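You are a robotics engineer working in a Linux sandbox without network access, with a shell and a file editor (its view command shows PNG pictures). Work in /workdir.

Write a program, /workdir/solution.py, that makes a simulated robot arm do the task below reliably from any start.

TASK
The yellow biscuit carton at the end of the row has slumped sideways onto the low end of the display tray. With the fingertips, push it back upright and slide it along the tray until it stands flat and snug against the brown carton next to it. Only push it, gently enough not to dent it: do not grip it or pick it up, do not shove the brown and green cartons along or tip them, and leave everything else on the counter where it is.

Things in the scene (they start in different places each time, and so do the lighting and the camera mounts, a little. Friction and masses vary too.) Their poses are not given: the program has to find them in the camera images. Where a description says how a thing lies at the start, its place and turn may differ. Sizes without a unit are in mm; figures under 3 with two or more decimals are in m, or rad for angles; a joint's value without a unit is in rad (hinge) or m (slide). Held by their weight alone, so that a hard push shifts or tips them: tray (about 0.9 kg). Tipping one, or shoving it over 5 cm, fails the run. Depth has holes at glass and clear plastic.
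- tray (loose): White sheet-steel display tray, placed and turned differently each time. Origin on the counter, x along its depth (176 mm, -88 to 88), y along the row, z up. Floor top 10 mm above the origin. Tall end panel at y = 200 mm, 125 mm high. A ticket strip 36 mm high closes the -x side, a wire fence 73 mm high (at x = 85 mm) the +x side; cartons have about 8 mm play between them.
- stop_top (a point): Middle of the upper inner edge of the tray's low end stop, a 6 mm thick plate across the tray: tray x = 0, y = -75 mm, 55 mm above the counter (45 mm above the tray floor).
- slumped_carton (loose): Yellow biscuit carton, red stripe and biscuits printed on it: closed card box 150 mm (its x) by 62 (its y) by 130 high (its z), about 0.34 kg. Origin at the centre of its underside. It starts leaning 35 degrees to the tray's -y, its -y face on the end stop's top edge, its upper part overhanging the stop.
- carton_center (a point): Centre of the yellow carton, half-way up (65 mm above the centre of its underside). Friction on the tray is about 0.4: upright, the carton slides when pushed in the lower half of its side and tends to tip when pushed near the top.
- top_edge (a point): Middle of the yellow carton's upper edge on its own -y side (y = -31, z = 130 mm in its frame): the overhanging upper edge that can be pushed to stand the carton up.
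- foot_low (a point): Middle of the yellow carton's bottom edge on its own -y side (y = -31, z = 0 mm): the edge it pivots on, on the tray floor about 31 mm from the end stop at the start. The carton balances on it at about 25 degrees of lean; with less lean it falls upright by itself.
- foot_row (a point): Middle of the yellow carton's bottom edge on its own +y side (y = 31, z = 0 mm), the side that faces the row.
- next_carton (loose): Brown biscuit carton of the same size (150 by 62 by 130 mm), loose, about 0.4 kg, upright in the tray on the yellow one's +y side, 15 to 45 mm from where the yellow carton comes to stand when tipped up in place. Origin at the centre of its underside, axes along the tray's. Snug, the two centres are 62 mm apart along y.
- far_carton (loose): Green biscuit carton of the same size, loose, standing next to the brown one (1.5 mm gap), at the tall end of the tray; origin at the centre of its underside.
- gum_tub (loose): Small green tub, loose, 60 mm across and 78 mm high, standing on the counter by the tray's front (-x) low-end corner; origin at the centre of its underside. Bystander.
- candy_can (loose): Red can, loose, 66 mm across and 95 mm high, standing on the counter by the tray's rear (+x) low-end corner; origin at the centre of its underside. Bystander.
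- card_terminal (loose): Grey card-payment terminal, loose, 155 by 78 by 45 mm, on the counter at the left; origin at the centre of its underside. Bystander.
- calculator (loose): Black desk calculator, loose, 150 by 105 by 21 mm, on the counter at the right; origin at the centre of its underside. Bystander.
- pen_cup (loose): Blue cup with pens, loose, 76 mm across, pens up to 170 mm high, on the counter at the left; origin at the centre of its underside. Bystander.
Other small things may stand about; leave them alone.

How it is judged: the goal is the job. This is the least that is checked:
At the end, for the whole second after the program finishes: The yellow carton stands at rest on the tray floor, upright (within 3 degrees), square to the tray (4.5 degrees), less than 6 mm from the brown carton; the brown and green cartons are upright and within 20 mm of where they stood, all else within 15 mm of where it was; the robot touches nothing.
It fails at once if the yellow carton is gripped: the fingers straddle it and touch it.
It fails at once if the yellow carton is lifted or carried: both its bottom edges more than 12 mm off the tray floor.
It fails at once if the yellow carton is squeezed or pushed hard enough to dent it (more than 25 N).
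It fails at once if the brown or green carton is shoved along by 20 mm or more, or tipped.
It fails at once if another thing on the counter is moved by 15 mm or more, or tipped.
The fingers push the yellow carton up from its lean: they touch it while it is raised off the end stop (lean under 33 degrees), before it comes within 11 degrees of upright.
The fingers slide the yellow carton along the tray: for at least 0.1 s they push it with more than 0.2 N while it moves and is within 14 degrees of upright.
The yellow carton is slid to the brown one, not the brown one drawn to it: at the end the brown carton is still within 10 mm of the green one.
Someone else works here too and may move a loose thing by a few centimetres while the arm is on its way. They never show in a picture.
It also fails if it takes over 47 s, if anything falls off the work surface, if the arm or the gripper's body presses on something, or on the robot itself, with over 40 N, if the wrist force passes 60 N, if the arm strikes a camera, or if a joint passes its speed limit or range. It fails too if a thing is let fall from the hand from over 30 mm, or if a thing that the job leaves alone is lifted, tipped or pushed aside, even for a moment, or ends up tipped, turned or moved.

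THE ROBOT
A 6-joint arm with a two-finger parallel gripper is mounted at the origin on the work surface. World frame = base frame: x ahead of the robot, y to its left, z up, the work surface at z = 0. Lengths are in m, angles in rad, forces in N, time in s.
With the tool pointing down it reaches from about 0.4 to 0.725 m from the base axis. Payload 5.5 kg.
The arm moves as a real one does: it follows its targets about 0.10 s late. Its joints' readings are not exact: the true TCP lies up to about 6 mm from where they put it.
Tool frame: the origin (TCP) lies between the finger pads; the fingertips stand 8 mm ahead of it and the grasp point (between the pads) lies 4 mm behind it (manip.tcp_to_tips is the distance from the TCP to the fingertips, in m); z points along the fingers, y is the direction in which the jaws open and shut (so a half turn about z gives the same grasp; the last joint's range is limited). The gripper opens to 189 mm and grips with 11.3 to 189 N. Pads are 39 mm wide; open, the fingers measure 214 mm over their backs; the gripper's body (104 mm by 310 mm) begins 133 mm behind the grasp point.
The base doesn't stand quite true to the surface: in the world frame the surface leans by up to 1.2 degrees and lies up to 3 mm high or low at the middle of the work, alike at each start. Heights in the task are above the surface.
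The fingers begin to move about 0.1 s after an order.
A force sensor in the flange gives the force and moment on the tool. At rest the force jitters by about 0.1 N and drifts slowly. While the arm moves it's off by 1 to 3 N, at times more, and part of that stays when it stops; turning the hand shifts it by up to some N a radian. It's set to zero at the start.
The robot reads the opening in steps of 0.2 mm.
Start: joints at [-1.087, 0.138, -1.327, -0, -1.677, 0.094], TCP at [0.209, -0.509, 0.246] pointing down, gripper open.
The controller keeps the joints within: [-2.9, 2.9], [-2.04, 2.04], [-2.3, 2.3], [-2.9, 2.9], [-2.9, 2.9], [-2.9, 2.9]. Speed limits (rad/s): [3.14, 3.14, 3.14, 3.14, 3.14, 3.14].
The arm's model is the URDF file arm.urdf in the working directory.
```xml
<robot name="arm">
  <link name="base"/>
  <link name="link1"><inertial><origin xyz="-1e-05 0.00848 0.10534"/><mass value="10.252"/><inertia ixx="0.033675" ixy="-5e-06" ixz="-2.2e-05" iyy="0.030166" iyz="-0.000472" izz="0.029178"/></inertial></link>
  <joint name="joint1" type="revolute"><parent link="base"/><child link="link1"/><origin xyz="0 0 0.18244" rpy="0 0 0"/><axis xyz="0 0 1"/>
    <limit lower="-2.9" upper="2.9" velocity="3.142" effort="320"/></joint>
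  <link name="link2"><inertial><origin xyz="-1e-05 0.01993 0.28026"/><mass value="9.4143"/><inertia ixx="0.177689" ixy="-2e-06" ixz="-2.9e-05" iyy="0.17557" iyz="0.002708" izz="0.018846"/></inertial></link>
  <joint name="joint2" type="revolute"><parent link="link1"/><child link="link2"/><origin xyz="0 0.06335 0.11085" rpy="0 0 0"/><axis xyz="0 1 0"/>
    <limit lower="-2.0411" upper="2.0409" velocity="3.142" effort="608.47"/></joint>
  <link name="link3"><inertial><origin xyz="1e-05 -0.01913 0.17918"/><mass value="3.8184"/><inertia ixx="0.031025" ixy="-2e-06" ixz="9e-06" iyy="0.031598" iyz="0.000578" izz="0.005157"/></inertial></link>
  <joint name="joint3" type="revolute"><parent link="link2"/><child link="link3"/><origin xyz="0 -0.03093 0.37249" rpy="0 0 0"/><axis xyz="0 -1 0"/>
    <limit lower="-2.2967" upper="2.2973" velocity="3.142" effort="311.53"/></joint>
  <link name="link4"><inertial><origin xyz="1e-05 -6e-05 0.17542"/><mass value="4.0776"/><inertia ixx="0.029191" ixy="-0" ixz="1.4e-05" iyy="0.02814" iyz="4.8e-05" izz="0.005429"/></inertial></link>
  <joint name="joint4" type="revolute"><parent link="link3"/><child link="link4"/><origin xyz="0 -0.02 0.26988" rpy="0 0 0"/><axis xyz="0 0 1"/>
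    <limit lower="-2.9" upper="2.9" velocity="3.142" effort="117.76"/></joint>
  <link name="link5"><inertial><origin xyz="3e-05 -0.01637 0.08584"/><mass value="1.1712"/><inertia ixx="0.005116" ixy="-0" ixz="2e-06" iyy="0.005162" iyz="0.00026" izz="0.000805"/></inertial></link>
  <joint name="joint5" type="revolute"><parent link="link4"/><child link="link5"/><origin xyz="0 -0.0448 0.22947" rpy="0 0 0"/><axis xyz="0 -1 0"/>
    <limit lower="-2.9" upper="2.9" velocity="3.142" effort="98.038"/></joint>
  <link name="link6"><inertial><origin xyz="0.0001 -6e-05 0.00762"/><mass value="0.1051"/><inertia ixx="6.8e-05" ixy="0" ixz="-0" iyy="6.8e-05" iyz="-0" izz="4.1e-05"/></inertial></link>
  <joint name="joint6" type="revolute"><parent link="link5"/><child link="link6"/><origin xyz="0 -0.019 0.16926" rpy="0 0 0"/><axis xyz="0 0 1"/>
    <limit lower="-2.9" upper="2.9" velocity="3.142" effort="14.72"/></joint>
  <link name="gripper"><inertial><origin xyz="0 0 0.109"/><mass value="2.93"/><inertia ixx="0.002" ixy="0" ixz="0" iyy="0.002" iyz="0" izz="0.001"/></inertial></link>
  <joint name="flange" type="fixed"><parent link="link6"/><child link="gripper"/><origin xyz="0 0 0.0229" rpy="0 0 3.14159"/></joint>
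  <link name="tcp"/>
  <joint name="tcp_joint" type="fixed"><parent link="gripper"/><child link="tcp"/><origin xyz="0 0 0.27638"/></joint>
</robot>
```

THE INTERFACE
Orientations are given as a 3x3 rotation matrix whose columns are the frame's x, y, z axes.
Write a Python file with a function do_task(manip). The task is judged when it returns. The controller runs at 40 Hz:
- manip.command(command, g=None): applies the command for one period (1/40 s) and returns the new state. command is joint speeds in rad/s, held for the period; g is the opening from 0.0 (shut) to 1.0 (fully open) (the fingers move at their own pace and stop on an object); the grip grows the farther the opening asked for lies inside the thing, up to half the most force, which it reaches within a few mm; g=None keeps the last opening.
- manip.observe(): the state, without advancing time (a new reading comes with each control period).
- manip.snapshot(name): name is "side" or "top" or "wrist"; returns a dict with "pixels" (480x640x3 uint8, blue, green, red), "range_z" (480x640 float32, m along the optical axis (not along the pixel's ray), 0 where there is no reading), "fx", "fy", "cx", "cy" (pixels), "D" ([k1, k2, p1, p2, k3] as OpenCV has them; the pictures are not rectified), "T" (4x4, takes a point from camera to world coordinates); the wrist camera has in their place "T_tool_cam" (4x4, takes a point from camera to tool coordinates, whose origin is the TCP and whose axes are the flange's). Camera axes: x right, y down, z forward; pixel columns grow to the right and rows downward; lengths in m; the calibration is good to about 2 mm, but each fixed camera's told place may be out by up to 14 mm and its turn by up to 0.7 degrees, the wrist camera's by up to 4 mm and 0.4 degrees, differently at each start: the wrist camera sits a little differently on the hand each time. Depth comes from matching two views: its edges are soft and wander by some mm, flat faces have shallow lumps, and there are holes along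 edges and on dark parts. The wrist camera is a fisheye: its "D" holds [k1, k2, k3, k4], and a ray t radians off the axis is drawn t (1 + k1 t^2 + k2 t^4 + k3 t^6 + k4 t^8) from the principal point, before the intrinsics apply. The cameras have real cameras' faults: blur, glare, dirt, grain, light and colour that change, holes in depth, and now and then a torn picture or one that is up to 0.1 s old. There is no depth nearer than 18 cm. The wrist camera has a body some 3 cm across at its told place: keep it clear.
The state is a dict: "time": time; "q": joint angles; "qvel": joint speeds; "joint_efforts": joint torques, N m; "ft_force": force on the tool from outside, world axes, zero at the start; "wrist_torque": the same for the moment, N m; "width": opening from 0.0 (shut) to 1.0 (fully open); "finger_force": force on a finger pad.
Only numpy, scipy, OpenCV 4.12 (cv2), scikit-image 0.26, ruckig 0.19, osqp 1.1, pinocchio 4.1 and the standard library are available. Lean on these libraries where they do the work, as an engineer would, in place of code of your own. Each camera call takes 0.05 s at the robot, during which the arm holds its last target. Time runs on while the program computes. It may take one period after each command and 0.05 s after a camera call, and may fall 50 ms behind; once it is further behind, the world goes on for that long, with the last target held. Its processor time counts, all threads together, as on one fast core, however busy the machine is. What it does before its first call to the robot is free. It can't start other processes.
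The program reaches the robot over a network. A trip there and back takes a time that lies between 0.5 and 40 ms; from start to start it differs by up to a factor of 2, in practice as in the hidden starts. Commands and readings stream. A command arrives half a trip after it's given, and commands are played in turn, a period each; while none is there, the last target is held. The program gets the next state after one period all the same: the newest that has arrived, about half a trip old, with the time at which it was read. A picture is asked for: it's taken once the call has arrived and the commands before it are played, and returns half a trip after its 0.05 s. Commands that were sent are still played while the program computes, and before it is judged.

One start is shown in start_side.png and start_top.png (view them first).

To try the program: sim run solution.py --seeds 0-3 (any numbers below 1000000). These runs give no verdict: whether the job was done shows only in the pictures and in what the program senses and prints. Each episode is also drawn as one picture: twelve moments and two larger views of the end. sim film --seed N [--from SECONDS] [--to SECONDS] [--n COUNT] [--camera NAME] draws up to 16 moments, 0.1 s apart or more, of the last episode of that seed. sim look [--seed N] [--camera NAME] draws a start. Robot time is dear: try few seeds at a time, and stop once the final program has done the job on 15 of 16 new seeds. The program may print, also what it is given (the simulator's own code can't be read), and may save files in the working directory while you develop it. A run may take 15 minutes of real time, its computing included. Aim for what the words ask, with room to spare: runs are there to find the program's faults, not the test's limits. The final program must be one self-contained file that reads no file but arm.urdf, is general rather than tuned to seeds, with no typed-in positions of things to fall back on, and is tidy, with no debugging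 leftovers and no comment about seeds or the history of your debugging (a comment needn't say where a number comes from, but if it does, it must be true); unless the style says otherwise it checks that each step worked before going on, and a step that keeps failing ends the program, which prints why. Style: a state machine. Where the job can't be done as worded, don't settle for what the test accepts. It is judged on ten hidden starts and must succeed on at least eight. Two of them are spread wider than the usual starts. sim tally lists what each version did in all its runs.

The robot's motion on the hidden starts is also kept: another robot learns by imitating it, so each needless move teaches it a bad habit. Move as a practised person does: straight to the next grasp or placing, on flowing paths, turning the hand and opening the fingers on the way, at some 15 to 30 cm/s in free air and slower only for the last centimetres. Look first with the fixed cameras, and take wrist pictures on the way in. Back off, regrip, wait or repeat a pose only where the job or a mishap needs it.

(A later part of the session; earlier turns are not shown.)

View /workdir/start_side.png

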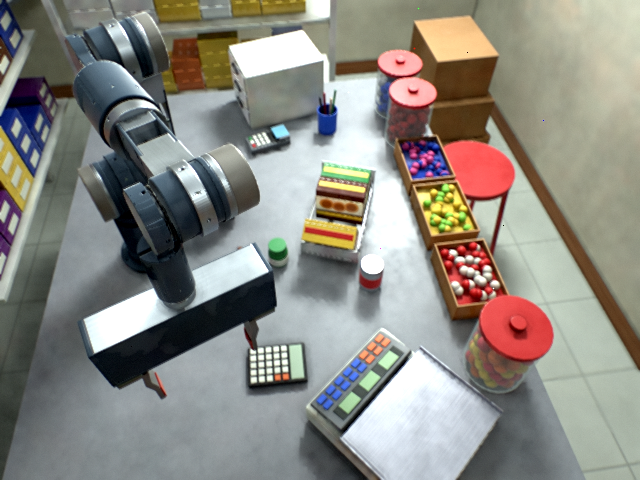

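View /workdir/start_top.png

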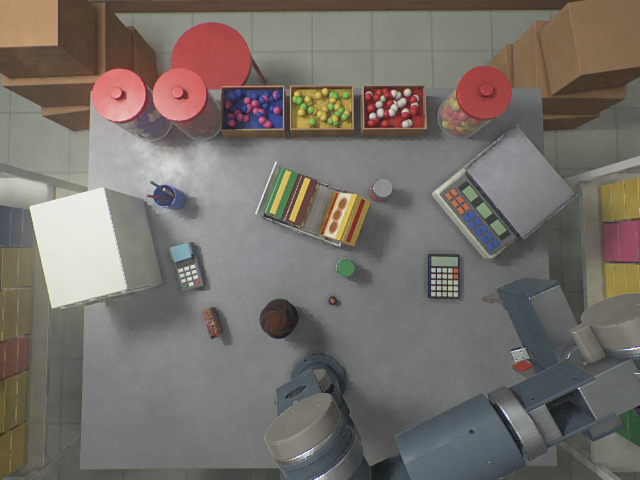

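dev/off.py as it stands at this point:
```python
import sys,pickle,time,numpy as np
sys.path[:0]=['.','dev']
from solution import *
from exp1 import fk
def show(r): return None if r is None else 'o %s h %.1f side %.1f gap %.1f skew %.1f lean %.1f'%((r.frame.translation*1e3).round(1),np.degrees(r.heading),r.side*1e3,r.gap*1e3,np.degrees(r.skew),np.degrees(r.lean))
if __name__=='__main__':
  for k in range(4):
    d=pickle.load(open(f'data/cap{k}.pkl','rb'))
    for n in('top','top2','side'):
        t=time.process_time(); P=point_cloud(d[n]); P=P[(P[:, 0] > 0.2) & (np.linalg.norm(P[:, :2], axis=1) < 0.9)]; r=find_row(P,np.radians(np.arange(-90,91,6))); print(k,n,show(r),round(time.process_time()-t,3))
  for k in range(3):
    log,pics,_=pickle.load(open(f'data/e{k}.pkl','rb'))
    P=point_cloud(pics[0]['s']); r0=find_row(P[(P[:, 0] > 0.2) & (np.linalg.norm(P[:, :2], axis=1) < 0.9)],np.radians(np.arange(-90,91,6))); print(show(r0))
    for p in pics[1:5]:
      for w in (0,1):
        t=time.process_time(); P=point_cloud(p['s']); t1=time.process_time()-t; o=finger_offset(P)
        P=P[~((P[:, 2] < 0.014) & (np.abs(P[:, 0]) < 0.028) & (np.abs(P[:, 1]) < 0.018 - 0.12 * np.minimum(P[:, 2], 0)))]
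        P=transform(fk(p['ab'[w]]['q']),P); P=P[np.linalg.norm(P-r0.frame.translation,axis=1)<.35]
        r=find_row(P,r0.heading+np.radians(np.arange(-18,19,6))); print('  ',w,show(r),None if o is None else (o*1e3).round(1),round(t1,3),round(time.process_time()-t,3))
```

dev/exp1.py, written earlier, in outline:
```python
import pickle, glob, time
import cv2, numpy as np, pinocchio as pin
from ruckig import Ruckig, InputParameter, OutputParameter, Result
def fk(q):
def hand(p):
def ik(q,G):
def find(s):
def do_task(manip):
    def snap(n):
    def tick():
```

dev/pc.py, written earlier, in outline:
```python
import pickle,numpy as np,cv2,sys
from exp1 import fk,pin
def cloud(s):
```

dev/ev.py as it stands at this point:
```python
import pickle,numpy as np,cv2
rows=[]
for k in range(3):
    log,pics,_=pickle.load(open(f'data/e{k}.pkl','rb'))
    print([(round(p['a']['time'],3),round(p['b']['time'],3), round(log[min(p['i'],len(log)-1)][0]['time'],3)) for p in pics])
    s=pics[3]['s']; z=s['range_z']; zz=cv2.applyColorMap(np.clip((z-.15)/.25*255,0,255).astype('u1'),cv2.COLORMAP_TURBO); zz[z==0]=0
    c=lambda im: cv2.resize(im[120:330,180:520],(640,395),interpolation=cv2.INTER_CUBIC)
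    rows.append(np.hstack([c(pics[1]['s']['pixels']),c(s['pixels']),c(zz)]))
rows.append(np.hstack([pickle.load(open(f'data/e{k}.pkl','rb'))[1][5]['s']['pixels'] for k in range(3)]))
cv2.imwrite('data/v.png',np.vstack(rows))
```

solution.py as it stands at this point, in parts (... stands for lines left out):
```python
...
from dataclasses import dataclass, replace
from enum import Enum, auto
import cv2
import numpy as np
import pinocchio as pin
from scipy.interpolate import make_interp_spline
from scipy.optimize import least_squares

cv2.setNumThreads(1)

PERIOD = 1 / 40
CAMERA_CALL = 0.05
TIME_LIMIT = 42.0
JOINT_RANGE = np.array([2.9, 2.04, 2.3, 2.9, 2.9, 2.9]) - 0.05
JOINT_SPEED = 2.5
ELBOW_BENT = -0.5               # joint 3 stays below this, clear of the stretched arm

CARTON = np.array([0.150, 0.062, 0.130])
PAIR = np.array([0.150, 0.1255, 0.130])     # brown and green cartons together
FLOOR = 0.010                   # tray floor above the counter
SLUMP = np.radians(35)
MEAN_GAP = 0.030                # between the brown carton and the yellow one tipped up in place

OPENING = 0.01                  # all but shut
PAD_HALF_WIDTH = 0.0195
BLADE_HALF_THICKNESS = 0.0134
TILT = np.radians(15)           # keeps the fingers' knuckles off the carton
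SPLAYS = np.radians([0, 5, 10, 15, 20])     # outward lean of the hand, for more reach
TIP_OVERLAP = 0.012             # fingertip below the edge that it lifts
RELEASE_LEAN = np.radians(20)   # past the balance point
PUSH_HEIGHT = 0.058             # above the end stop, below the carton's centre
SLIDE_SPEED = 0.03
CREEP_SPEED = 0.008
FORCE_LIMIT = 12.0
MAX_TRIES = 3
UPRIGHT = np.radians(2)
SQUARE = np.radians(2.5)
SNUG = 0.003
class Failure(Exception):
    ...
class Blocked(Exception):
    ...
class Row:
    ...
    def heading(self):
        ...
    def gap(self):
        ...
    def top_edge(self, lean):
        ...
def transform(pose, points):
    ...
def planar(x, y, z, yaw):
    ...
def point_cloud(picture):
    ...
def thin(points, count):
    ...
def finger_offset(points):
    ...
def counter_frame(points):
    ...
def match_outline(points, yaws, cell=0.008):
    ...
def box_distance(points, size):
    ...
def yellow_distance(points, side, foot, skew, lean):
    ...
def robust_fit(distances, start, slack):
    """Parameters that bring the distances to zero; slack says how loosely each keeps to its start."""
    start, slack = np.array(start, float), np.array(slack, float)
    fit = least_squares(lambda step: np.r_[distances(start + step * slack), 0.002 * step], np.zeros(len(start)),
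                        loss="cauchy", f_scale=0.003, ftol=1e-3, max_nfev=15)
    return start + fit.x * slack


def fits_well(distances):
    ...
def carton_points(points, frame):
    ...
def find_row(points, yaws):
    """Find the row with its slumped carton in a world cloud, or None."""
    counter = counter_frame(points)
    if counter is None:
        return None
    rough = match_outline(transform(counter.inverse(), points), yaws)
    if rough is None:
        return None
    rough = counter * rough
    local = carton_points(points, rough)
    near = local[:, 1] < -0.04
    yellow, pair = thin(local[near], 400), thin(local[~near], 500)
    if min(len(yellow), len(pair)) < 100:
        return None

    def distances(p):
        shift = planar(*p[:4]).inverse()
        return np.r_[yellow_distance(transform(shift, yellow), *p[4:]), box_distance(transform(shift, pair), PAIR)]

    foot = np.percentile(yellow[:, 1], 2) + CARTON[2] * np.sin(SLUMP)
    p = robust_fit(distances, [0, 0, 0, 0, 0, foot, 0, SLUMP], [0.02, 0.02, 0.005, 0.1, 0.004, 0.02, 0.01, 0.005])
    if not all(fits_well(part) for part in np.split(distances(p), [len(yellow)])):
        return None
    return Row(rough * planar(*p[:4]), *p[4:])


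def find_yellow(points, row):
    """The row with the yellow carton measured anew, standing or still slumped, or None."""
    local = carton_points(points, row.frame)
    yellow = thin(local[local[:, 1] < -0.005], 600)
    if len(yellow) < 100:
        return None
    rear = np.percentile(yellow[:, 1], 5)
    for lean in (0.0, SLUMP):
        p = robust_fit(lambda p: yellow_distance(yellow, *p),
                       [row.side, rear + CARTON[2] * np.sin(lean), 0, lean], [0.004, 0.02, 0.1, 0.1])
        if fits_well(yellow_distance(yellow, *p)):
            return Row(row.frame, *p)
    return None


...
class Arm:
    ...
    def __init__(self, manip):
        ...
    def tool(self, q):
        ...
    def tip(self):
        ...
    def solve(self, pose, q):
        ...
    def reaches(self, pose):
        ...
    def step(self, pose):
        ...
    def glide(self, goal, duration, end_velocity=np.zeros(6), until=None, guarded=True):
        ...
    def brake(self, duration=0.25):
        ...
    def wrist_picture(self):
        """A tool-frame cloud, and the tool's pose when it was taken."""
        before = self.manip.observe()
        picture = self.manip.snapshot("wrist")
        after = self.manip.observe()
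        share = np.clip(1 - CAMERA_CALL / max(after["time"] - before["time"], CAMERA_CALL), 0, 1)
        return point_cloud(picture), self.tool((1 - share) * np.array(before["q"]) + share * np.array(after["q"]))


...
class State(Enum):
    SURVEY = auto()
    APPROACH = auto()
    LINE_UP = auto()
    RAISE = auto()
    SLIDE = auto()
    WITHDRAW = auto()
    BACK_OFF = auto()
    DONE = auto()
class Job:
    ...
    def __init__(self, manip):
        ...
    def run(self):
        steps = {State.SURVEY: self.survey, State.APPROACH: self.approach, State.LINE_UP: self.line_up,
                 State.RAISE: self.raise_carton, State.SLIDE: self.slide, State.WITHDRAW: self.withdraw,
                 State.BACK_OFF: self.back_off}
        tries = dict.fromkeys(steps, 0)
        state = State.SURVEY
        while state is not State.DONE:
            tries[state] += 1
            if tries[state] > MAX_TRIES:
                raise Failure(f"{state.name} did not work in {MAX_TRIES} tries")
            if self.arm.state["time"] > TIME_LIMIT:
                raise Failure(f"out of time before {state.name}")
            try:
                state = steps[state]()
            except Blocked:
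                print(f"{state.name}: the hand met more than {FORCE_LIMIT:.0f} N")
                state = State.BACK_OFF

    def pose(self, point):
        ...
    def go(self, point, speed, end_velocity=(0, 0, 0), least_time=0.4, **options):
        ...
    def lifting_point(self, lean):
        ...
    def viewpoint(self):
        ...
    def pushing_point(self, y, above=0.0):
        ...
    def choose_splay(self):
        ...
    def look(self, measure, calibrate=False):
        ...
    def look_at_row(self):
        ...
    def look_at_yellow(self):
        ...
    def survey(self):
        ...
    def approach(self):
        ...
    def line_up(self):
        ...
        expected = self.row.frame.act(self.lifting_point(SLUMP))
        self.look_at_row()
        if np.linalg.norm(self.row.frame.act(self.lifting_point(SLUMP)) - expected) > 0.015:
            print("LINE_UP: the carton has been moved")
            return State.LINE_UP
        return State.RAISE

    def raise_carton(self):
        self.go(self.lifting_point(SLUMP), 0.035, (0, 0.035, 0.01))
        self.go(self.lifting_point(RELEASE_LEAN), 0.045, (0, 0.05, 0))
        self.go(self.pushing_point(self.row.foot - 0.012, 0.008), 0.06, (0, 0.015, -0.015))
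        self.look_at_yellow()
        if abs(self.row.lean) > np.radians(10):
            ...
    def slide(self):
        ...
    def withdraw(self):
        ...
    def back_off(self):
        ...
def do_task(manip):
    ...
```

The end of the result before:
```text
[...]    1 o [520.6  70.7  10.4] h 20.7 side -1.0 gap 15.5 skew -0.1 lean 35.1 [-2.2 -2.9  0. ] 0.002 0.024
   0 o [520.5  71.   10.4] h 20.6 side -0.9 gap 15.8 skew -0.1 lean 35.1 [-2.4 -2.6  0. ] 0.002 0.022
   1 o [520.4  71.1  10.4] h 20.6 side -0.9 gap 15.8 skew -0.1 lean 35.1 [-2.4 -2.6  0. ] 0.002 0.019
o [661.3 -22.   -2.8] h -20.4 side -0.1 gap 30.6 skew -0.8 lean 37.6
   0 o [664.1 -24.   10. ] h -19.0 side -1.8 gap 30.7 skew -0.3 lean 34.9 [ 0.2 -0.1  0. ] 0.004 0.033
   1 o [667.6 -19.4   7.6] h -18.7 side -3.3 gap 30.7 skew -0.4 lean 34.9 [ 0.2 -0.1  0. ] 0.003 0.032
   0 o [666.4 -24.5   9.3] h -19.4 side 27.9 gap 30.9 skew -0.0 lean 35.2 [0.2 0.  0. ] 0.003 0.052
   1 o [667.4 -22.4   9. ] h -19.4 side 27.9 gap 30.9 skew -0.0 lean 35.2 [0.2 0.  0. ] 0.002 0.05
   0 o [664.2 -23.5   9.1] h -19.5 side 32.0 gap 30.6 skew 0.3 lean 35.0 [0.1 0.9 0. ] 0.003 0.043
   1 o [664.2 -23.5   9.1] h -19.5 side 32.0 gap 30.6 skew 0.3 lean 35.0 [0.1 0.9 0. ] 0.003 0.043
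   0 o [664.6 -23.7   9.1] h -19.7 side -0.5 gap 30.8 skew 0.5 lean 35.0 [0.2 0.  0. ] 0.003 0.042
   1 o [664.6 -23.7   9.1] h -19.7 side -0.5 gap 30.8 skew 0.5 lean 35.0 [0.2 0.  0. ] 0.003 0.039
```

```bash
cd /workdir; python - <<'E'
s=open('solution.py').read()
s=s.replace('''        before = self.manip.observe()
        picture = self.manip.snapshot("wrist")
        after = self.manip.observe()
        share = np.clip(1 - CAMERA_CALL / max(after["time"] - before["time"], CAMERA_CALL), 0, 1)
        return point_cloud(picture), self.tool((1 - share) * np.array(before["q"]) + share * np.array(after["q"]))
''','''        tool = self.tool(np.array(self.manip.observe()["q"]))
        return point_cloud(self.manip.snapshot("wrist")), tool
''').replace("CAMERA_CALL = 0.05\n","")
s=s.replace("thin(local[near], 400)","thin(local[near & (local[:, 2] > ABOVE_CAN)], 400)")
s=s.replace("SLUMP = np","ABOVE_CAN = 0.093               # height over the tray floor that the can and tub do not reach\nSLUMP = np",1)
s=s.replace("0.002 * step], np.zeros(len(start)),\n                        loss","0.002 * step], np.zeros(len(start)),\n                        bounds=(-2.5, 2.5), loss")
s=s.replace("[0.02, 0.02, 0.005, 0.1, 0.004,","[0.02, 0.02, 0.005, 0.1, 0.003,").replace("[0.004, 0.02, 0.1, 0.1]","[0.003, 0.02, 0.1, 0.1]")
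s=s.replace("yellow = thin(local[local[:, 1] < -0.005], 600)","""beside = (np.abs(local[:, 0]) > 0.05) & (local[:, 2] < ABOVE_CAN)
    yellow = thin(local[(local[:, 1] < -0.005) & ~beside], 600)""")
open('solution.py','w').write(s)
E
OMP_NUM_THREADS=1 python dev/off.py | tail -30
cat > dev/hook.py <<'E'

import pickle, glob, os
_run=do_task
class _M:
    def __init__(s,m): s.m=m; s.log=[]; s.pics=[]; s.tcp_to_tips=m.tcp_to_tips; s.job=None; s.tag=''
    def observe(s): return s.m.observe()
    def command(s,c,g=None):
        st=s.m.command(c,g); s.log.append((st,np.array(c),s.tag)); return st
    def snapshot(s,n):
        a=s.m.observe(); p=s.m.snapshot(n); s.pics.append(dict(name=n,s=p,a=a,tag=s.tag)); return p
def do_task(manip):
    M=_M(manip); rows=[]; jobs=[]
    def wrap(n):
        f=getattr(Job,n)
        def g(self,*a,**k):
            jobs[:]=[self]
            if n!='look': M.tag=n
            r=f(self,*a,**k)
            if n in('look','survey') and self.row is not None:
                w=self.row; rows.append((manip.observe()['time'],M.tag,w.frame.homogeneous.copy(),w.side,w.foot,w.skew,w.lean,self.splay))
                print('  %.2f %s o %s h %.1f side %.1f gap %.1f skew %.1f lean %.1f splay %.0f'%(rows[-1][0],M.tag,(w.frame.translation*1e3).round(1),np.degrees(w.heading),w.side*1e3,w.gap*1e3,np.degrees(w.skew),np.degrees(w.lean),np.degrees(self.splay)))
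            return r
        setattr(Job,n,g)
    for n in ('survey','approach','line_up','raise_carton','slide','withdraw','back_off','look'): wrap(n)
    _run(M)
    M.tag='end'; M.snapshot('wrist'); M.snapshot('top')
    k=len(glob.glob('data/r*.pkl')); print('  saved',k,'offs',np.round(np.array(jobs[0].finger_offsets)*1e3,1).tolist())
    pickle.dump((M.log,M.pics,rows),open(f'data/r{k}.pkl','wb'))
E
cat > dev/go.sh <<'E'
cd /workdir; cat solution.py dev/hook.py > dev/try.py; for s in "$@"; do sim run dev/try.py --seeds $s | grep -v '^1 run'; done
E
bash dev/go.sh 0 1 4; python -c "import matplotlib"
```

```text
3 top o [546.2  19.1  14.2] h 2.8 side -0.6 gap 18.6 skew 0.2 lean 35.3 0.097
3 top2 o [545.5  18.2  13.9] h 2.7 side -0.7 gap 16.4 skew 0.5 lean 35.5 0.098
3 side o [554.3  29.3  -3.8] h 4.8 side -6.3 gap 22.0 skew -1.4 lean 34.8 0.103
o [550.   35.7  17.4] h -22.0 side -7.5 gap 43.9 skew 0.1 lean 34.7
   0 o [533.2  35.   14. ] h -22.2 side 1.4 gap 42.3 skew 0.0 lean 34.9 [-2.7  1.3  0. ] 0.004 0.059
   1 o [534.6  41.   10.5] h -22.1 side 1.2 gap 42.3 skew 0.0 lean 34.9 [-2.7  1.3  0. ] 0.003 0.057
   0 o [533.2  35.3  12.3] h -22.4 side 1.9 gap 42.9 skew 0.0 lean 35.0 [-2.8  1.7  0. ] 0.003 0.049
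   1 o [534.   36.8  12.1] h -22.4 side 1.9 gap 42.9 skew 0.0 lean 35.0 [-2.8  1.7  0. ] 0.003 0.048
   0 o [533.2  35.3  12.2] h -22.5 side 2.2 gap 42.8 skew 0.1 lean 34.9 [-2.6  0.5  0. ] 0.003 0.051
   1 o [533.2  35.3  12.2] h -22.5 side 2.2 gap 42.8 skew 0.1 lean 34.9 [-2.6  0.5  0. ] 0.003 0.051
   0 o [533.6  35.2  12.2] h -22.4 side 1.4 gap 43.0 skew 0.2 lean 34.9 [-2.7  1.3  0. ] 0.003 0.049
   1 o [533.6  35.2  12.2] h -22.4 side 1.4 gap 43.0 skew 0.2 lean 34.9 [-2.7  1.3  0. ] 0.003 0.046
o [519.8  89.3   5.5] h 21.2 side -2.6 gap 15.6 skew -0.6 lean 35.7
   0 o [520.7  70.8  11.1] h 20.4 side -1.9 gap 16.0 skew 0.1 lean 34.9 [-2.4 -2.9  0. ] 0.002 0.032
   1 o [518.3  76.3   8.6] h 20.6 side -1.6 gap 16.0 skew 0.1 lean 34.9 [-2.4 -2.9  0. ] 0.003 0.032
   0 o [521.6  71.2  10.6] h 20.4 side -1.6 gap 15.9 skew 0.1 lean 35.0 [-1.9 -2.7  0. ] 0.003 0.035
   1 o [520.7  73.4  10.2] h 20.4 side -1.6 gap 15.9 skew 0.1 lean 35.0 [-1.9 -2.7  0. ] 0.003 0.033
   0 o [520.5  70.8  10.4] h 20.7 side -1.1 gap 15.5 skew -0.1 lean 35.1 [-2.2 -2.9  0. ] 0.003 0.031
   1 o [520.6  70.8  10.5] h 20.7 side -1.2 gap 15.5 skew -0.1 lean 35.1 [-2.2 -2.9  0. ] 0.003 0.031
   0 o [520.5  71.   10.4] h 20.6 side -1.1 gap 16.0 skew 0.0 lean 35.1 [-2.4 -2.6  0. ] 0.003 0.037
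   1 o [520.4  71.1  10.4] h 20.6 side -1.1 gap 16.0 skew 0.0 lean 35.1 [-2.4 -2.6  0. ] 0.003 0.033
o [661.3 -22.   -3.1] h -20.4 side -0.3 gap 33.7 skew -0.5 lean 35.7
   0 o [664. -24.  10.] h -19.0 side -1.9 gap 30.7 skew -0.3 lean 34.9 [ 0.2 -0.1  0. ] 0.003 0.036
   1 o [667.4 -19.3   7.6] h -18.7 side -3.3 gap 30.7 skew -0.3 lean 34.9 [ 0.2 -0.1  0. ] 0.003 0.035
   0 o [665.3 -24.1   9.3] h -19.4 side -1.5 gap 31.0 skew 0.1 lean 35.0 [0.2 0.  0. ] 0.002 0.05
   1 o [666.3 -22.    9. ] h -19.4 side -1.5 gap 31.0 skew 0.1 lean 35.0 [0.2 0.  0. ] 0.003 0.05
   0 o [664.2 -23.5   9.1] h -19.5 side 0.3 gap 30.9 skew 0.4 lean 34.9 [0.1 0.9 0. ] 0.003 0.048
   1 o [664.2 -23.5   9.1] h -19.5 side 0.3 gap 30.9 skew 0.4 lean 34.9 [0.1 0.9 0. ] 0.003 0.049
   0 o [665.4 -23.9   9.1] h -19.7 side -1.2 gap 30.8 skew 0.4 lean 35.0 [0.2 0.  0. ] 0.003 0.047
   1 o [665.4 -24.    9.1] h -19.7 side -1.2 gap 30.8 skew 0.4 lean 35.0 [0.2 0.  0. ] 0.003 0.045
seed 0: ran (11.77 s)
  peaks (forces smoothed over 0.04 s; joint_speed as a share of its limit): {'wrist_N': 4.66, 'joint_speed': 0.13}
  printed:
      0.05 survey o [550.   35.7  17.4] h -22.0 side -7.5 gap 43.9 skew 0.1 lean 34.7 splay 0
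      2.06 approach o [536.2  34.9  14.1] h -22.4 side 1.5 gap 42.6 skew 0.3 lean 35.0 splay 0
      3.23 line_up o [535.8  34.5  12.1] h -22.5 side 1.7 gap 42.4 skew 0.0 lean 35.1 splay 0
      5.52 raise_carton o [535.8  34.5  12.1] h -22.5 side 2.2 gap 41.0 skew 0.6 lean -0.4 splay 0
      10.37 withdraw o [535.8  34.5  12.1] h -22.5 side 1.3 gap -1.6 skew 0.0 lean -1.4 splay 0
    gap -1.6 mm, lean -1.4, skew 0.0 degrees
      saved 0 offs [[-2.7, 0.8, 0.0], [-2.7, 0.6, 0.0]]
seed 0 drawn, picture: /workdir/pics/film_9_0.png
seed 1: ran (11.27 s)
  peaks (forces smoothed over 0.04 s; joint_speed as a share of its limit): {'wrist_N': 4.04, 'joint_speed': 0.18}
  printed:
      0.06 survey o [519.8  89.3   5.5] h 21.2 side -2.6 gap 15.6 skew -0.6 lean 35.7 splay 0
      2.92 approach o [524.1  69.4  10.2] h 20.4 side -1.5 gap 16.0 skew 0.2 lean 35.0 splay 0
      3.90 line_up o [523.7  69.1   9.6] h 20.5 side -1.4 gap 16.0 skew 0.0 lean 35.0 splay 0
      6.18 raise_carton o [523.7  69.1   9.6] h 20.5 side -1.1 gap 14.7 skew -0.1 lean -0.5 splay 0
      9.87 withdraw o [523.7  69.1   9.6] h 20.5 side -1.1 gap -1.9 skew 0.3 lean -1.4 splay 0
    gap -1.9 mm, lean -1.4, skew 0.3 degrees
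      saved 1 offs [[-2.4, -2.9, 0.0], [-2.2, -2.9, 0.0]]
seed 1 drawn, picture: /workdir/pics/film_10_1.png
seed 4: ran (11.54 s)
  peaks (forces smoothed over 0.04 s; joint_speed as a share of its limit): {'wrist_N': 4.05, 'joint_speed': 0.12}
  printed:
      0.06 survey o [661.3 -22.   -3.1] h -20.4 side -0.3 gap 33.7 skew -0.5 lean 35.7 splay 0
      2.37 approach o [662.6 -23.9  10.3] h -19.6 side 1.3 gap 30.6 skew 0.2 lean 35.0 splay 0
      3.48 line_up o [664.9 -24.2   8.9] h -19.3 side -0.5 gap 30.9 skew 0.1 lean 35.0 splay 0
      5.77 raise_carton o [664.9 -24.2   8.9] h -19.3 side -0.2 gap 28.9 skew 0.4 lean 0.1 splay 0
      10.13 withdraw o [664.9 -24.2   8.9] h -19.3 side -0.9 gap -3.4 skew -0.4 lean -1.0 splay 0
    gap -3.4 mm, lean -1.0, skew -0.4 degrees
      saved 2 offs [[-0.1, -0.3, 0.0], [0.1, 0.0, 0.0]]
seed 4 drawn, picture: /workdir/pics/film_11_4.png
Traceback (most recent call last):
  File "<string>", line 1, in <module>
    import matplotlib
ModuleNotFoundError: No module named 'matplotlib'
```

View /workdir/pics/film_9_0.png

```bash
cd /workdir; cat > dev/pl.py <<'E'
import sys,pickle,numpy as np,cv2
sys.path[:0]=['.','dev']
from exp1 import fk
out=[]
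for k in sys.argv[1:]:
    log,pics,rows=pickle.load(open(f'data/r{k}.pkl','rb')); F=rows[-1][2]; Ri=F[:3,:3].T
    t=np.array([l[0]['time'] for l in log]); f=np.array([Ri@l[0]['ft_force'] for l in log]); 
    p=np.array([Ri@(fk(l[0]['q']).act(np.array([0,-.0134,.008]))-F[:3,3]) for l in log])
    v=np.linalg.norm(np.gradient(p,axis=0),axis=1)/np.maximum(np.gradient(t),1e-3)
    im=np.full((400,1800,3),255,'u1'); X=lambda t:(np.array(t)*160).astype(int)
    for g in range(-3,8): cv2.line(im,(0,280-40*g),(1800,280-40*g),(0,0,0) if g==0 else (220,)*3)
    for g in range(12): cv2.line(im,(160*g,0),(160*g,400),(220,)*3)
    for y,c in ((-f[:,1],(0,0,255)),(f[:,2],(255,180,120)),(f[:,0],(150,220,150)),((p[:,1]+.062)*100,(0,0,0)),(v*20,(200,0,200))):
        cv2.polylines(im,[np.c_[X(t),(280-40*y).astype(int)].astype('i4')],False,c,1,cv2.LINE_AA)
    for i in range(1,len(log)):
        if log[i][2]!=log[i-1][2]: cv2.putText(im,'|'+log[i][2],(X(t[i]),15),0,.5,(0,0,0))
    cv2.putText(im,k,(5,30),0,.8,(0,0,0)); out.append(im)
cv2.imwrite('data/v.png',np.vstack(out))
E
python dev/pl.py 0 1 2
```

View /workdir/data/v.png

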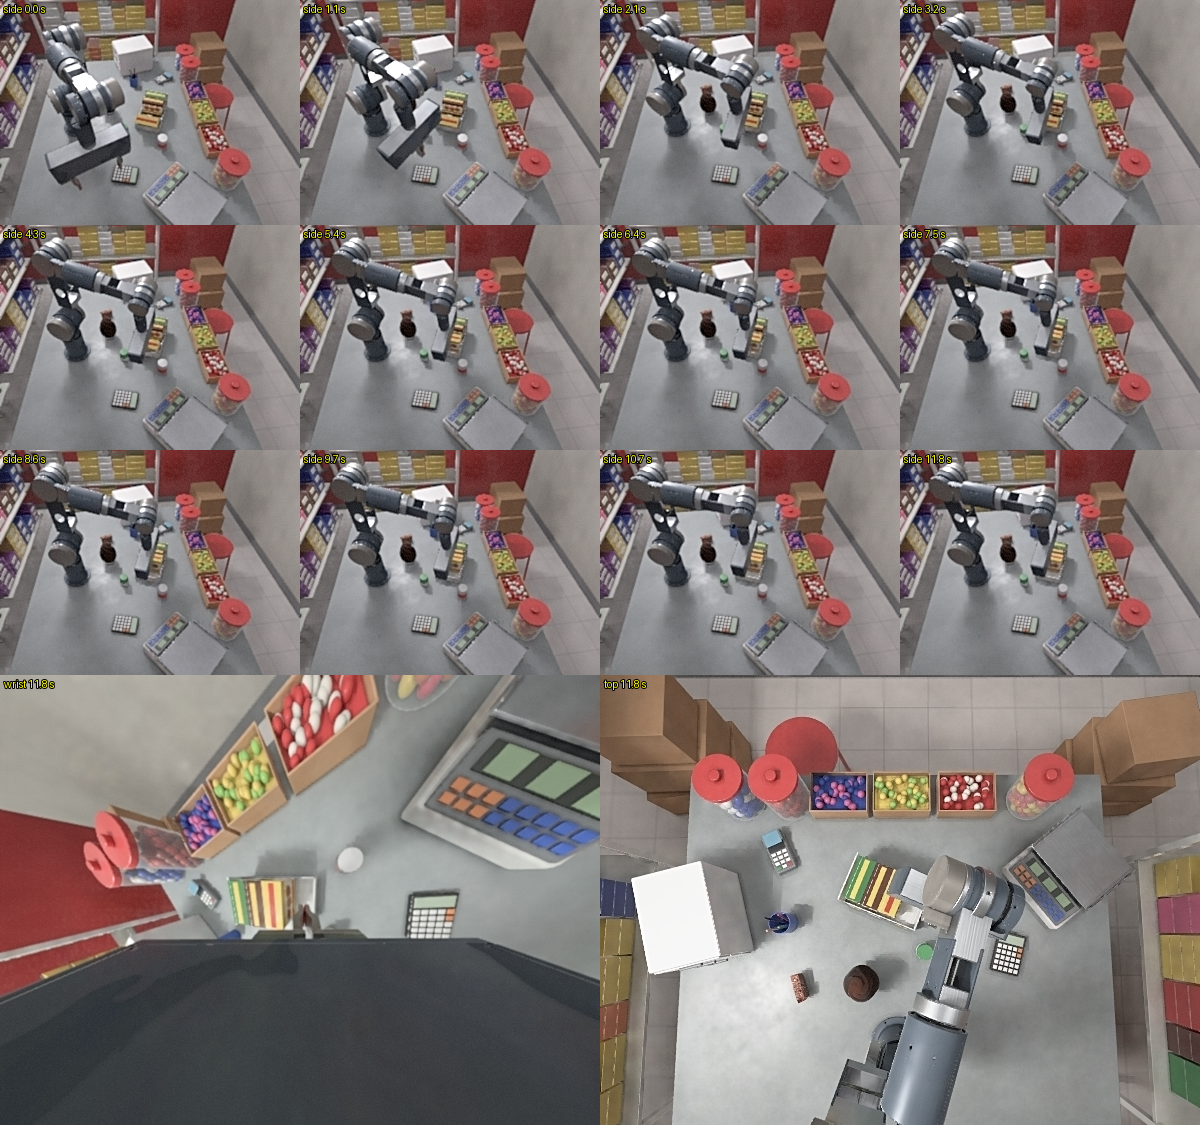

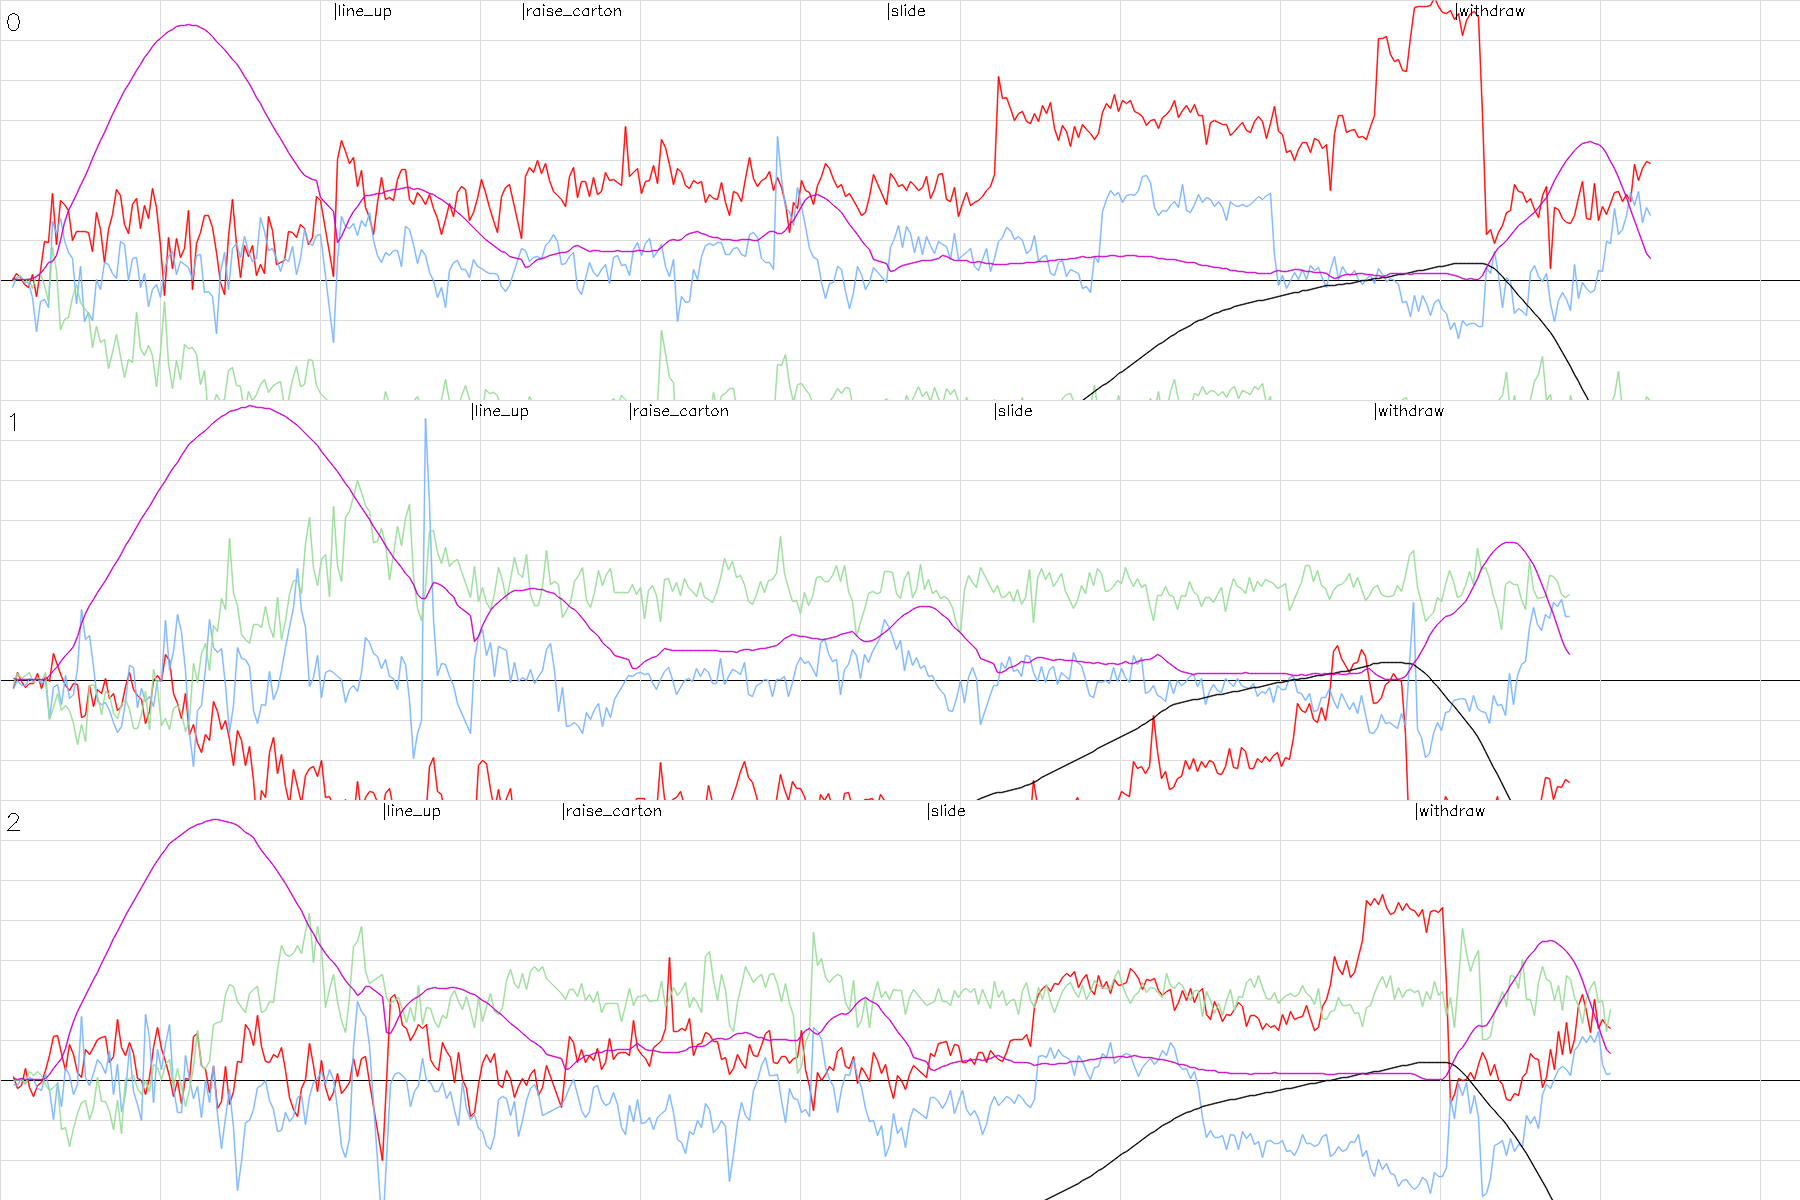

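```bash
cd /workdir; sim film --seed 1 --from 4.4 --to 5.9 --n 16 --camera wrist; cat > dev/pc2.py <<'E'
import pickle,numpy as np,cv2,sys
sys.path[:0]=['.','dev']
from pc import *
rows_=[]
for k in sys.argv[1:]:
    log,pics,rows=pickle.load(open(f'data/r{k}.pkl','rb')); F=rows[-1][2]
    for p in pics:
      if p['tag'] in('raise_carton','withdraw'):
        P,c=cloud(p['s']); T=fk(p['a']['q']); W=(P@T.rotation.T+T.translation-F[:3,3])@F[:3,:3]
        m=abs(W[:,0])<.07; t=W[:,2]>.06
        rows_.append(np.hstack([plot(W[m][:,1:],c[m],(-.19,-.03),(.18,.17),1700),plot(W[t][:,[1,0]],c[t],(-.19,-.1),(.18,.1),1700),cv2.resize(p['s']['pixels'][170:330,160:400],(510,340))]))
cv2.imwrite('data/v.png',np.vstack(rows_))
E
python dev/pc2.py 0 1
```

View /workdir/data/v.png

```text
picture: /workdir/pics/part_0_1.png
```

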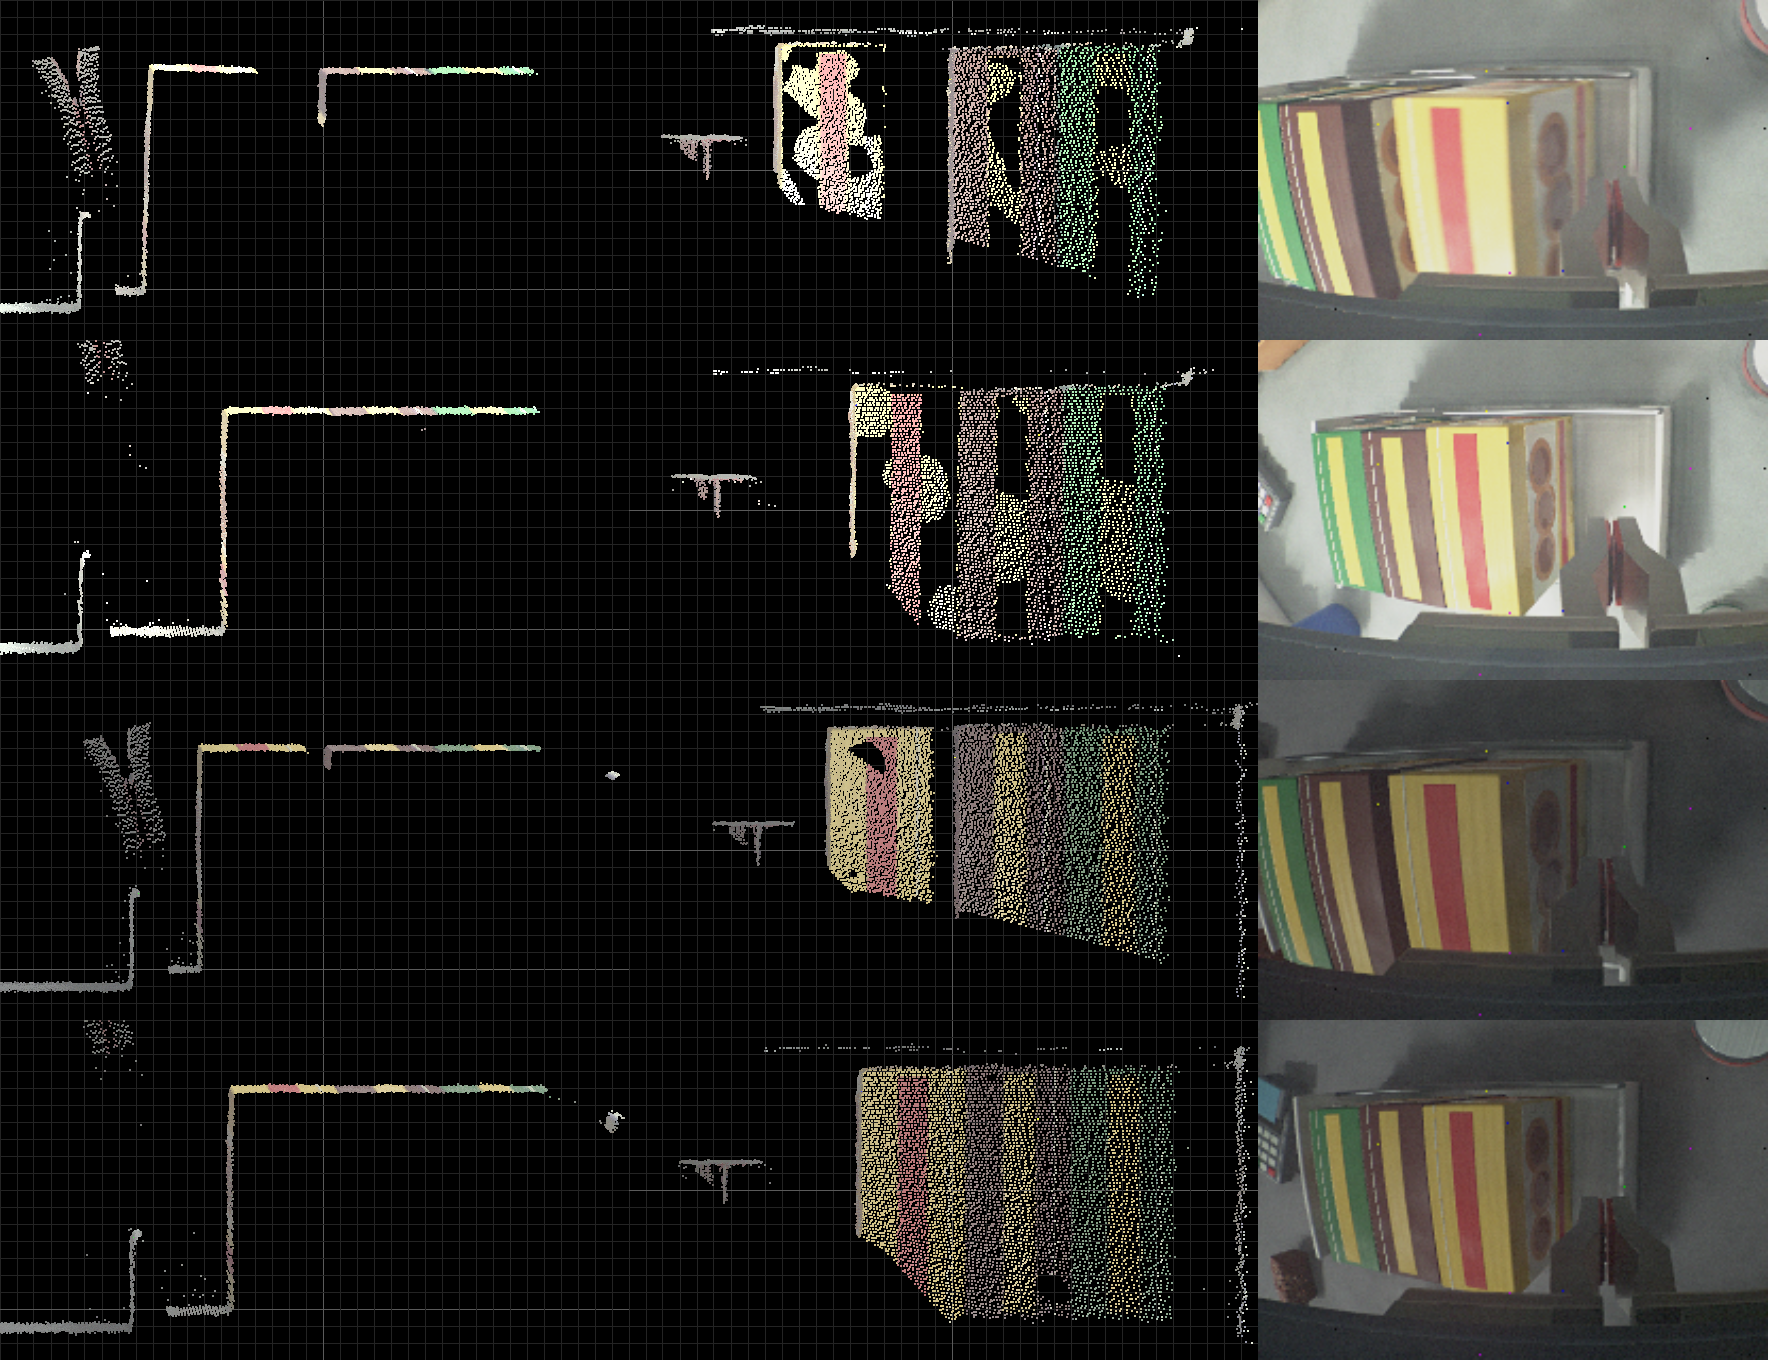

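View /workdir/pics/part_0_1.png

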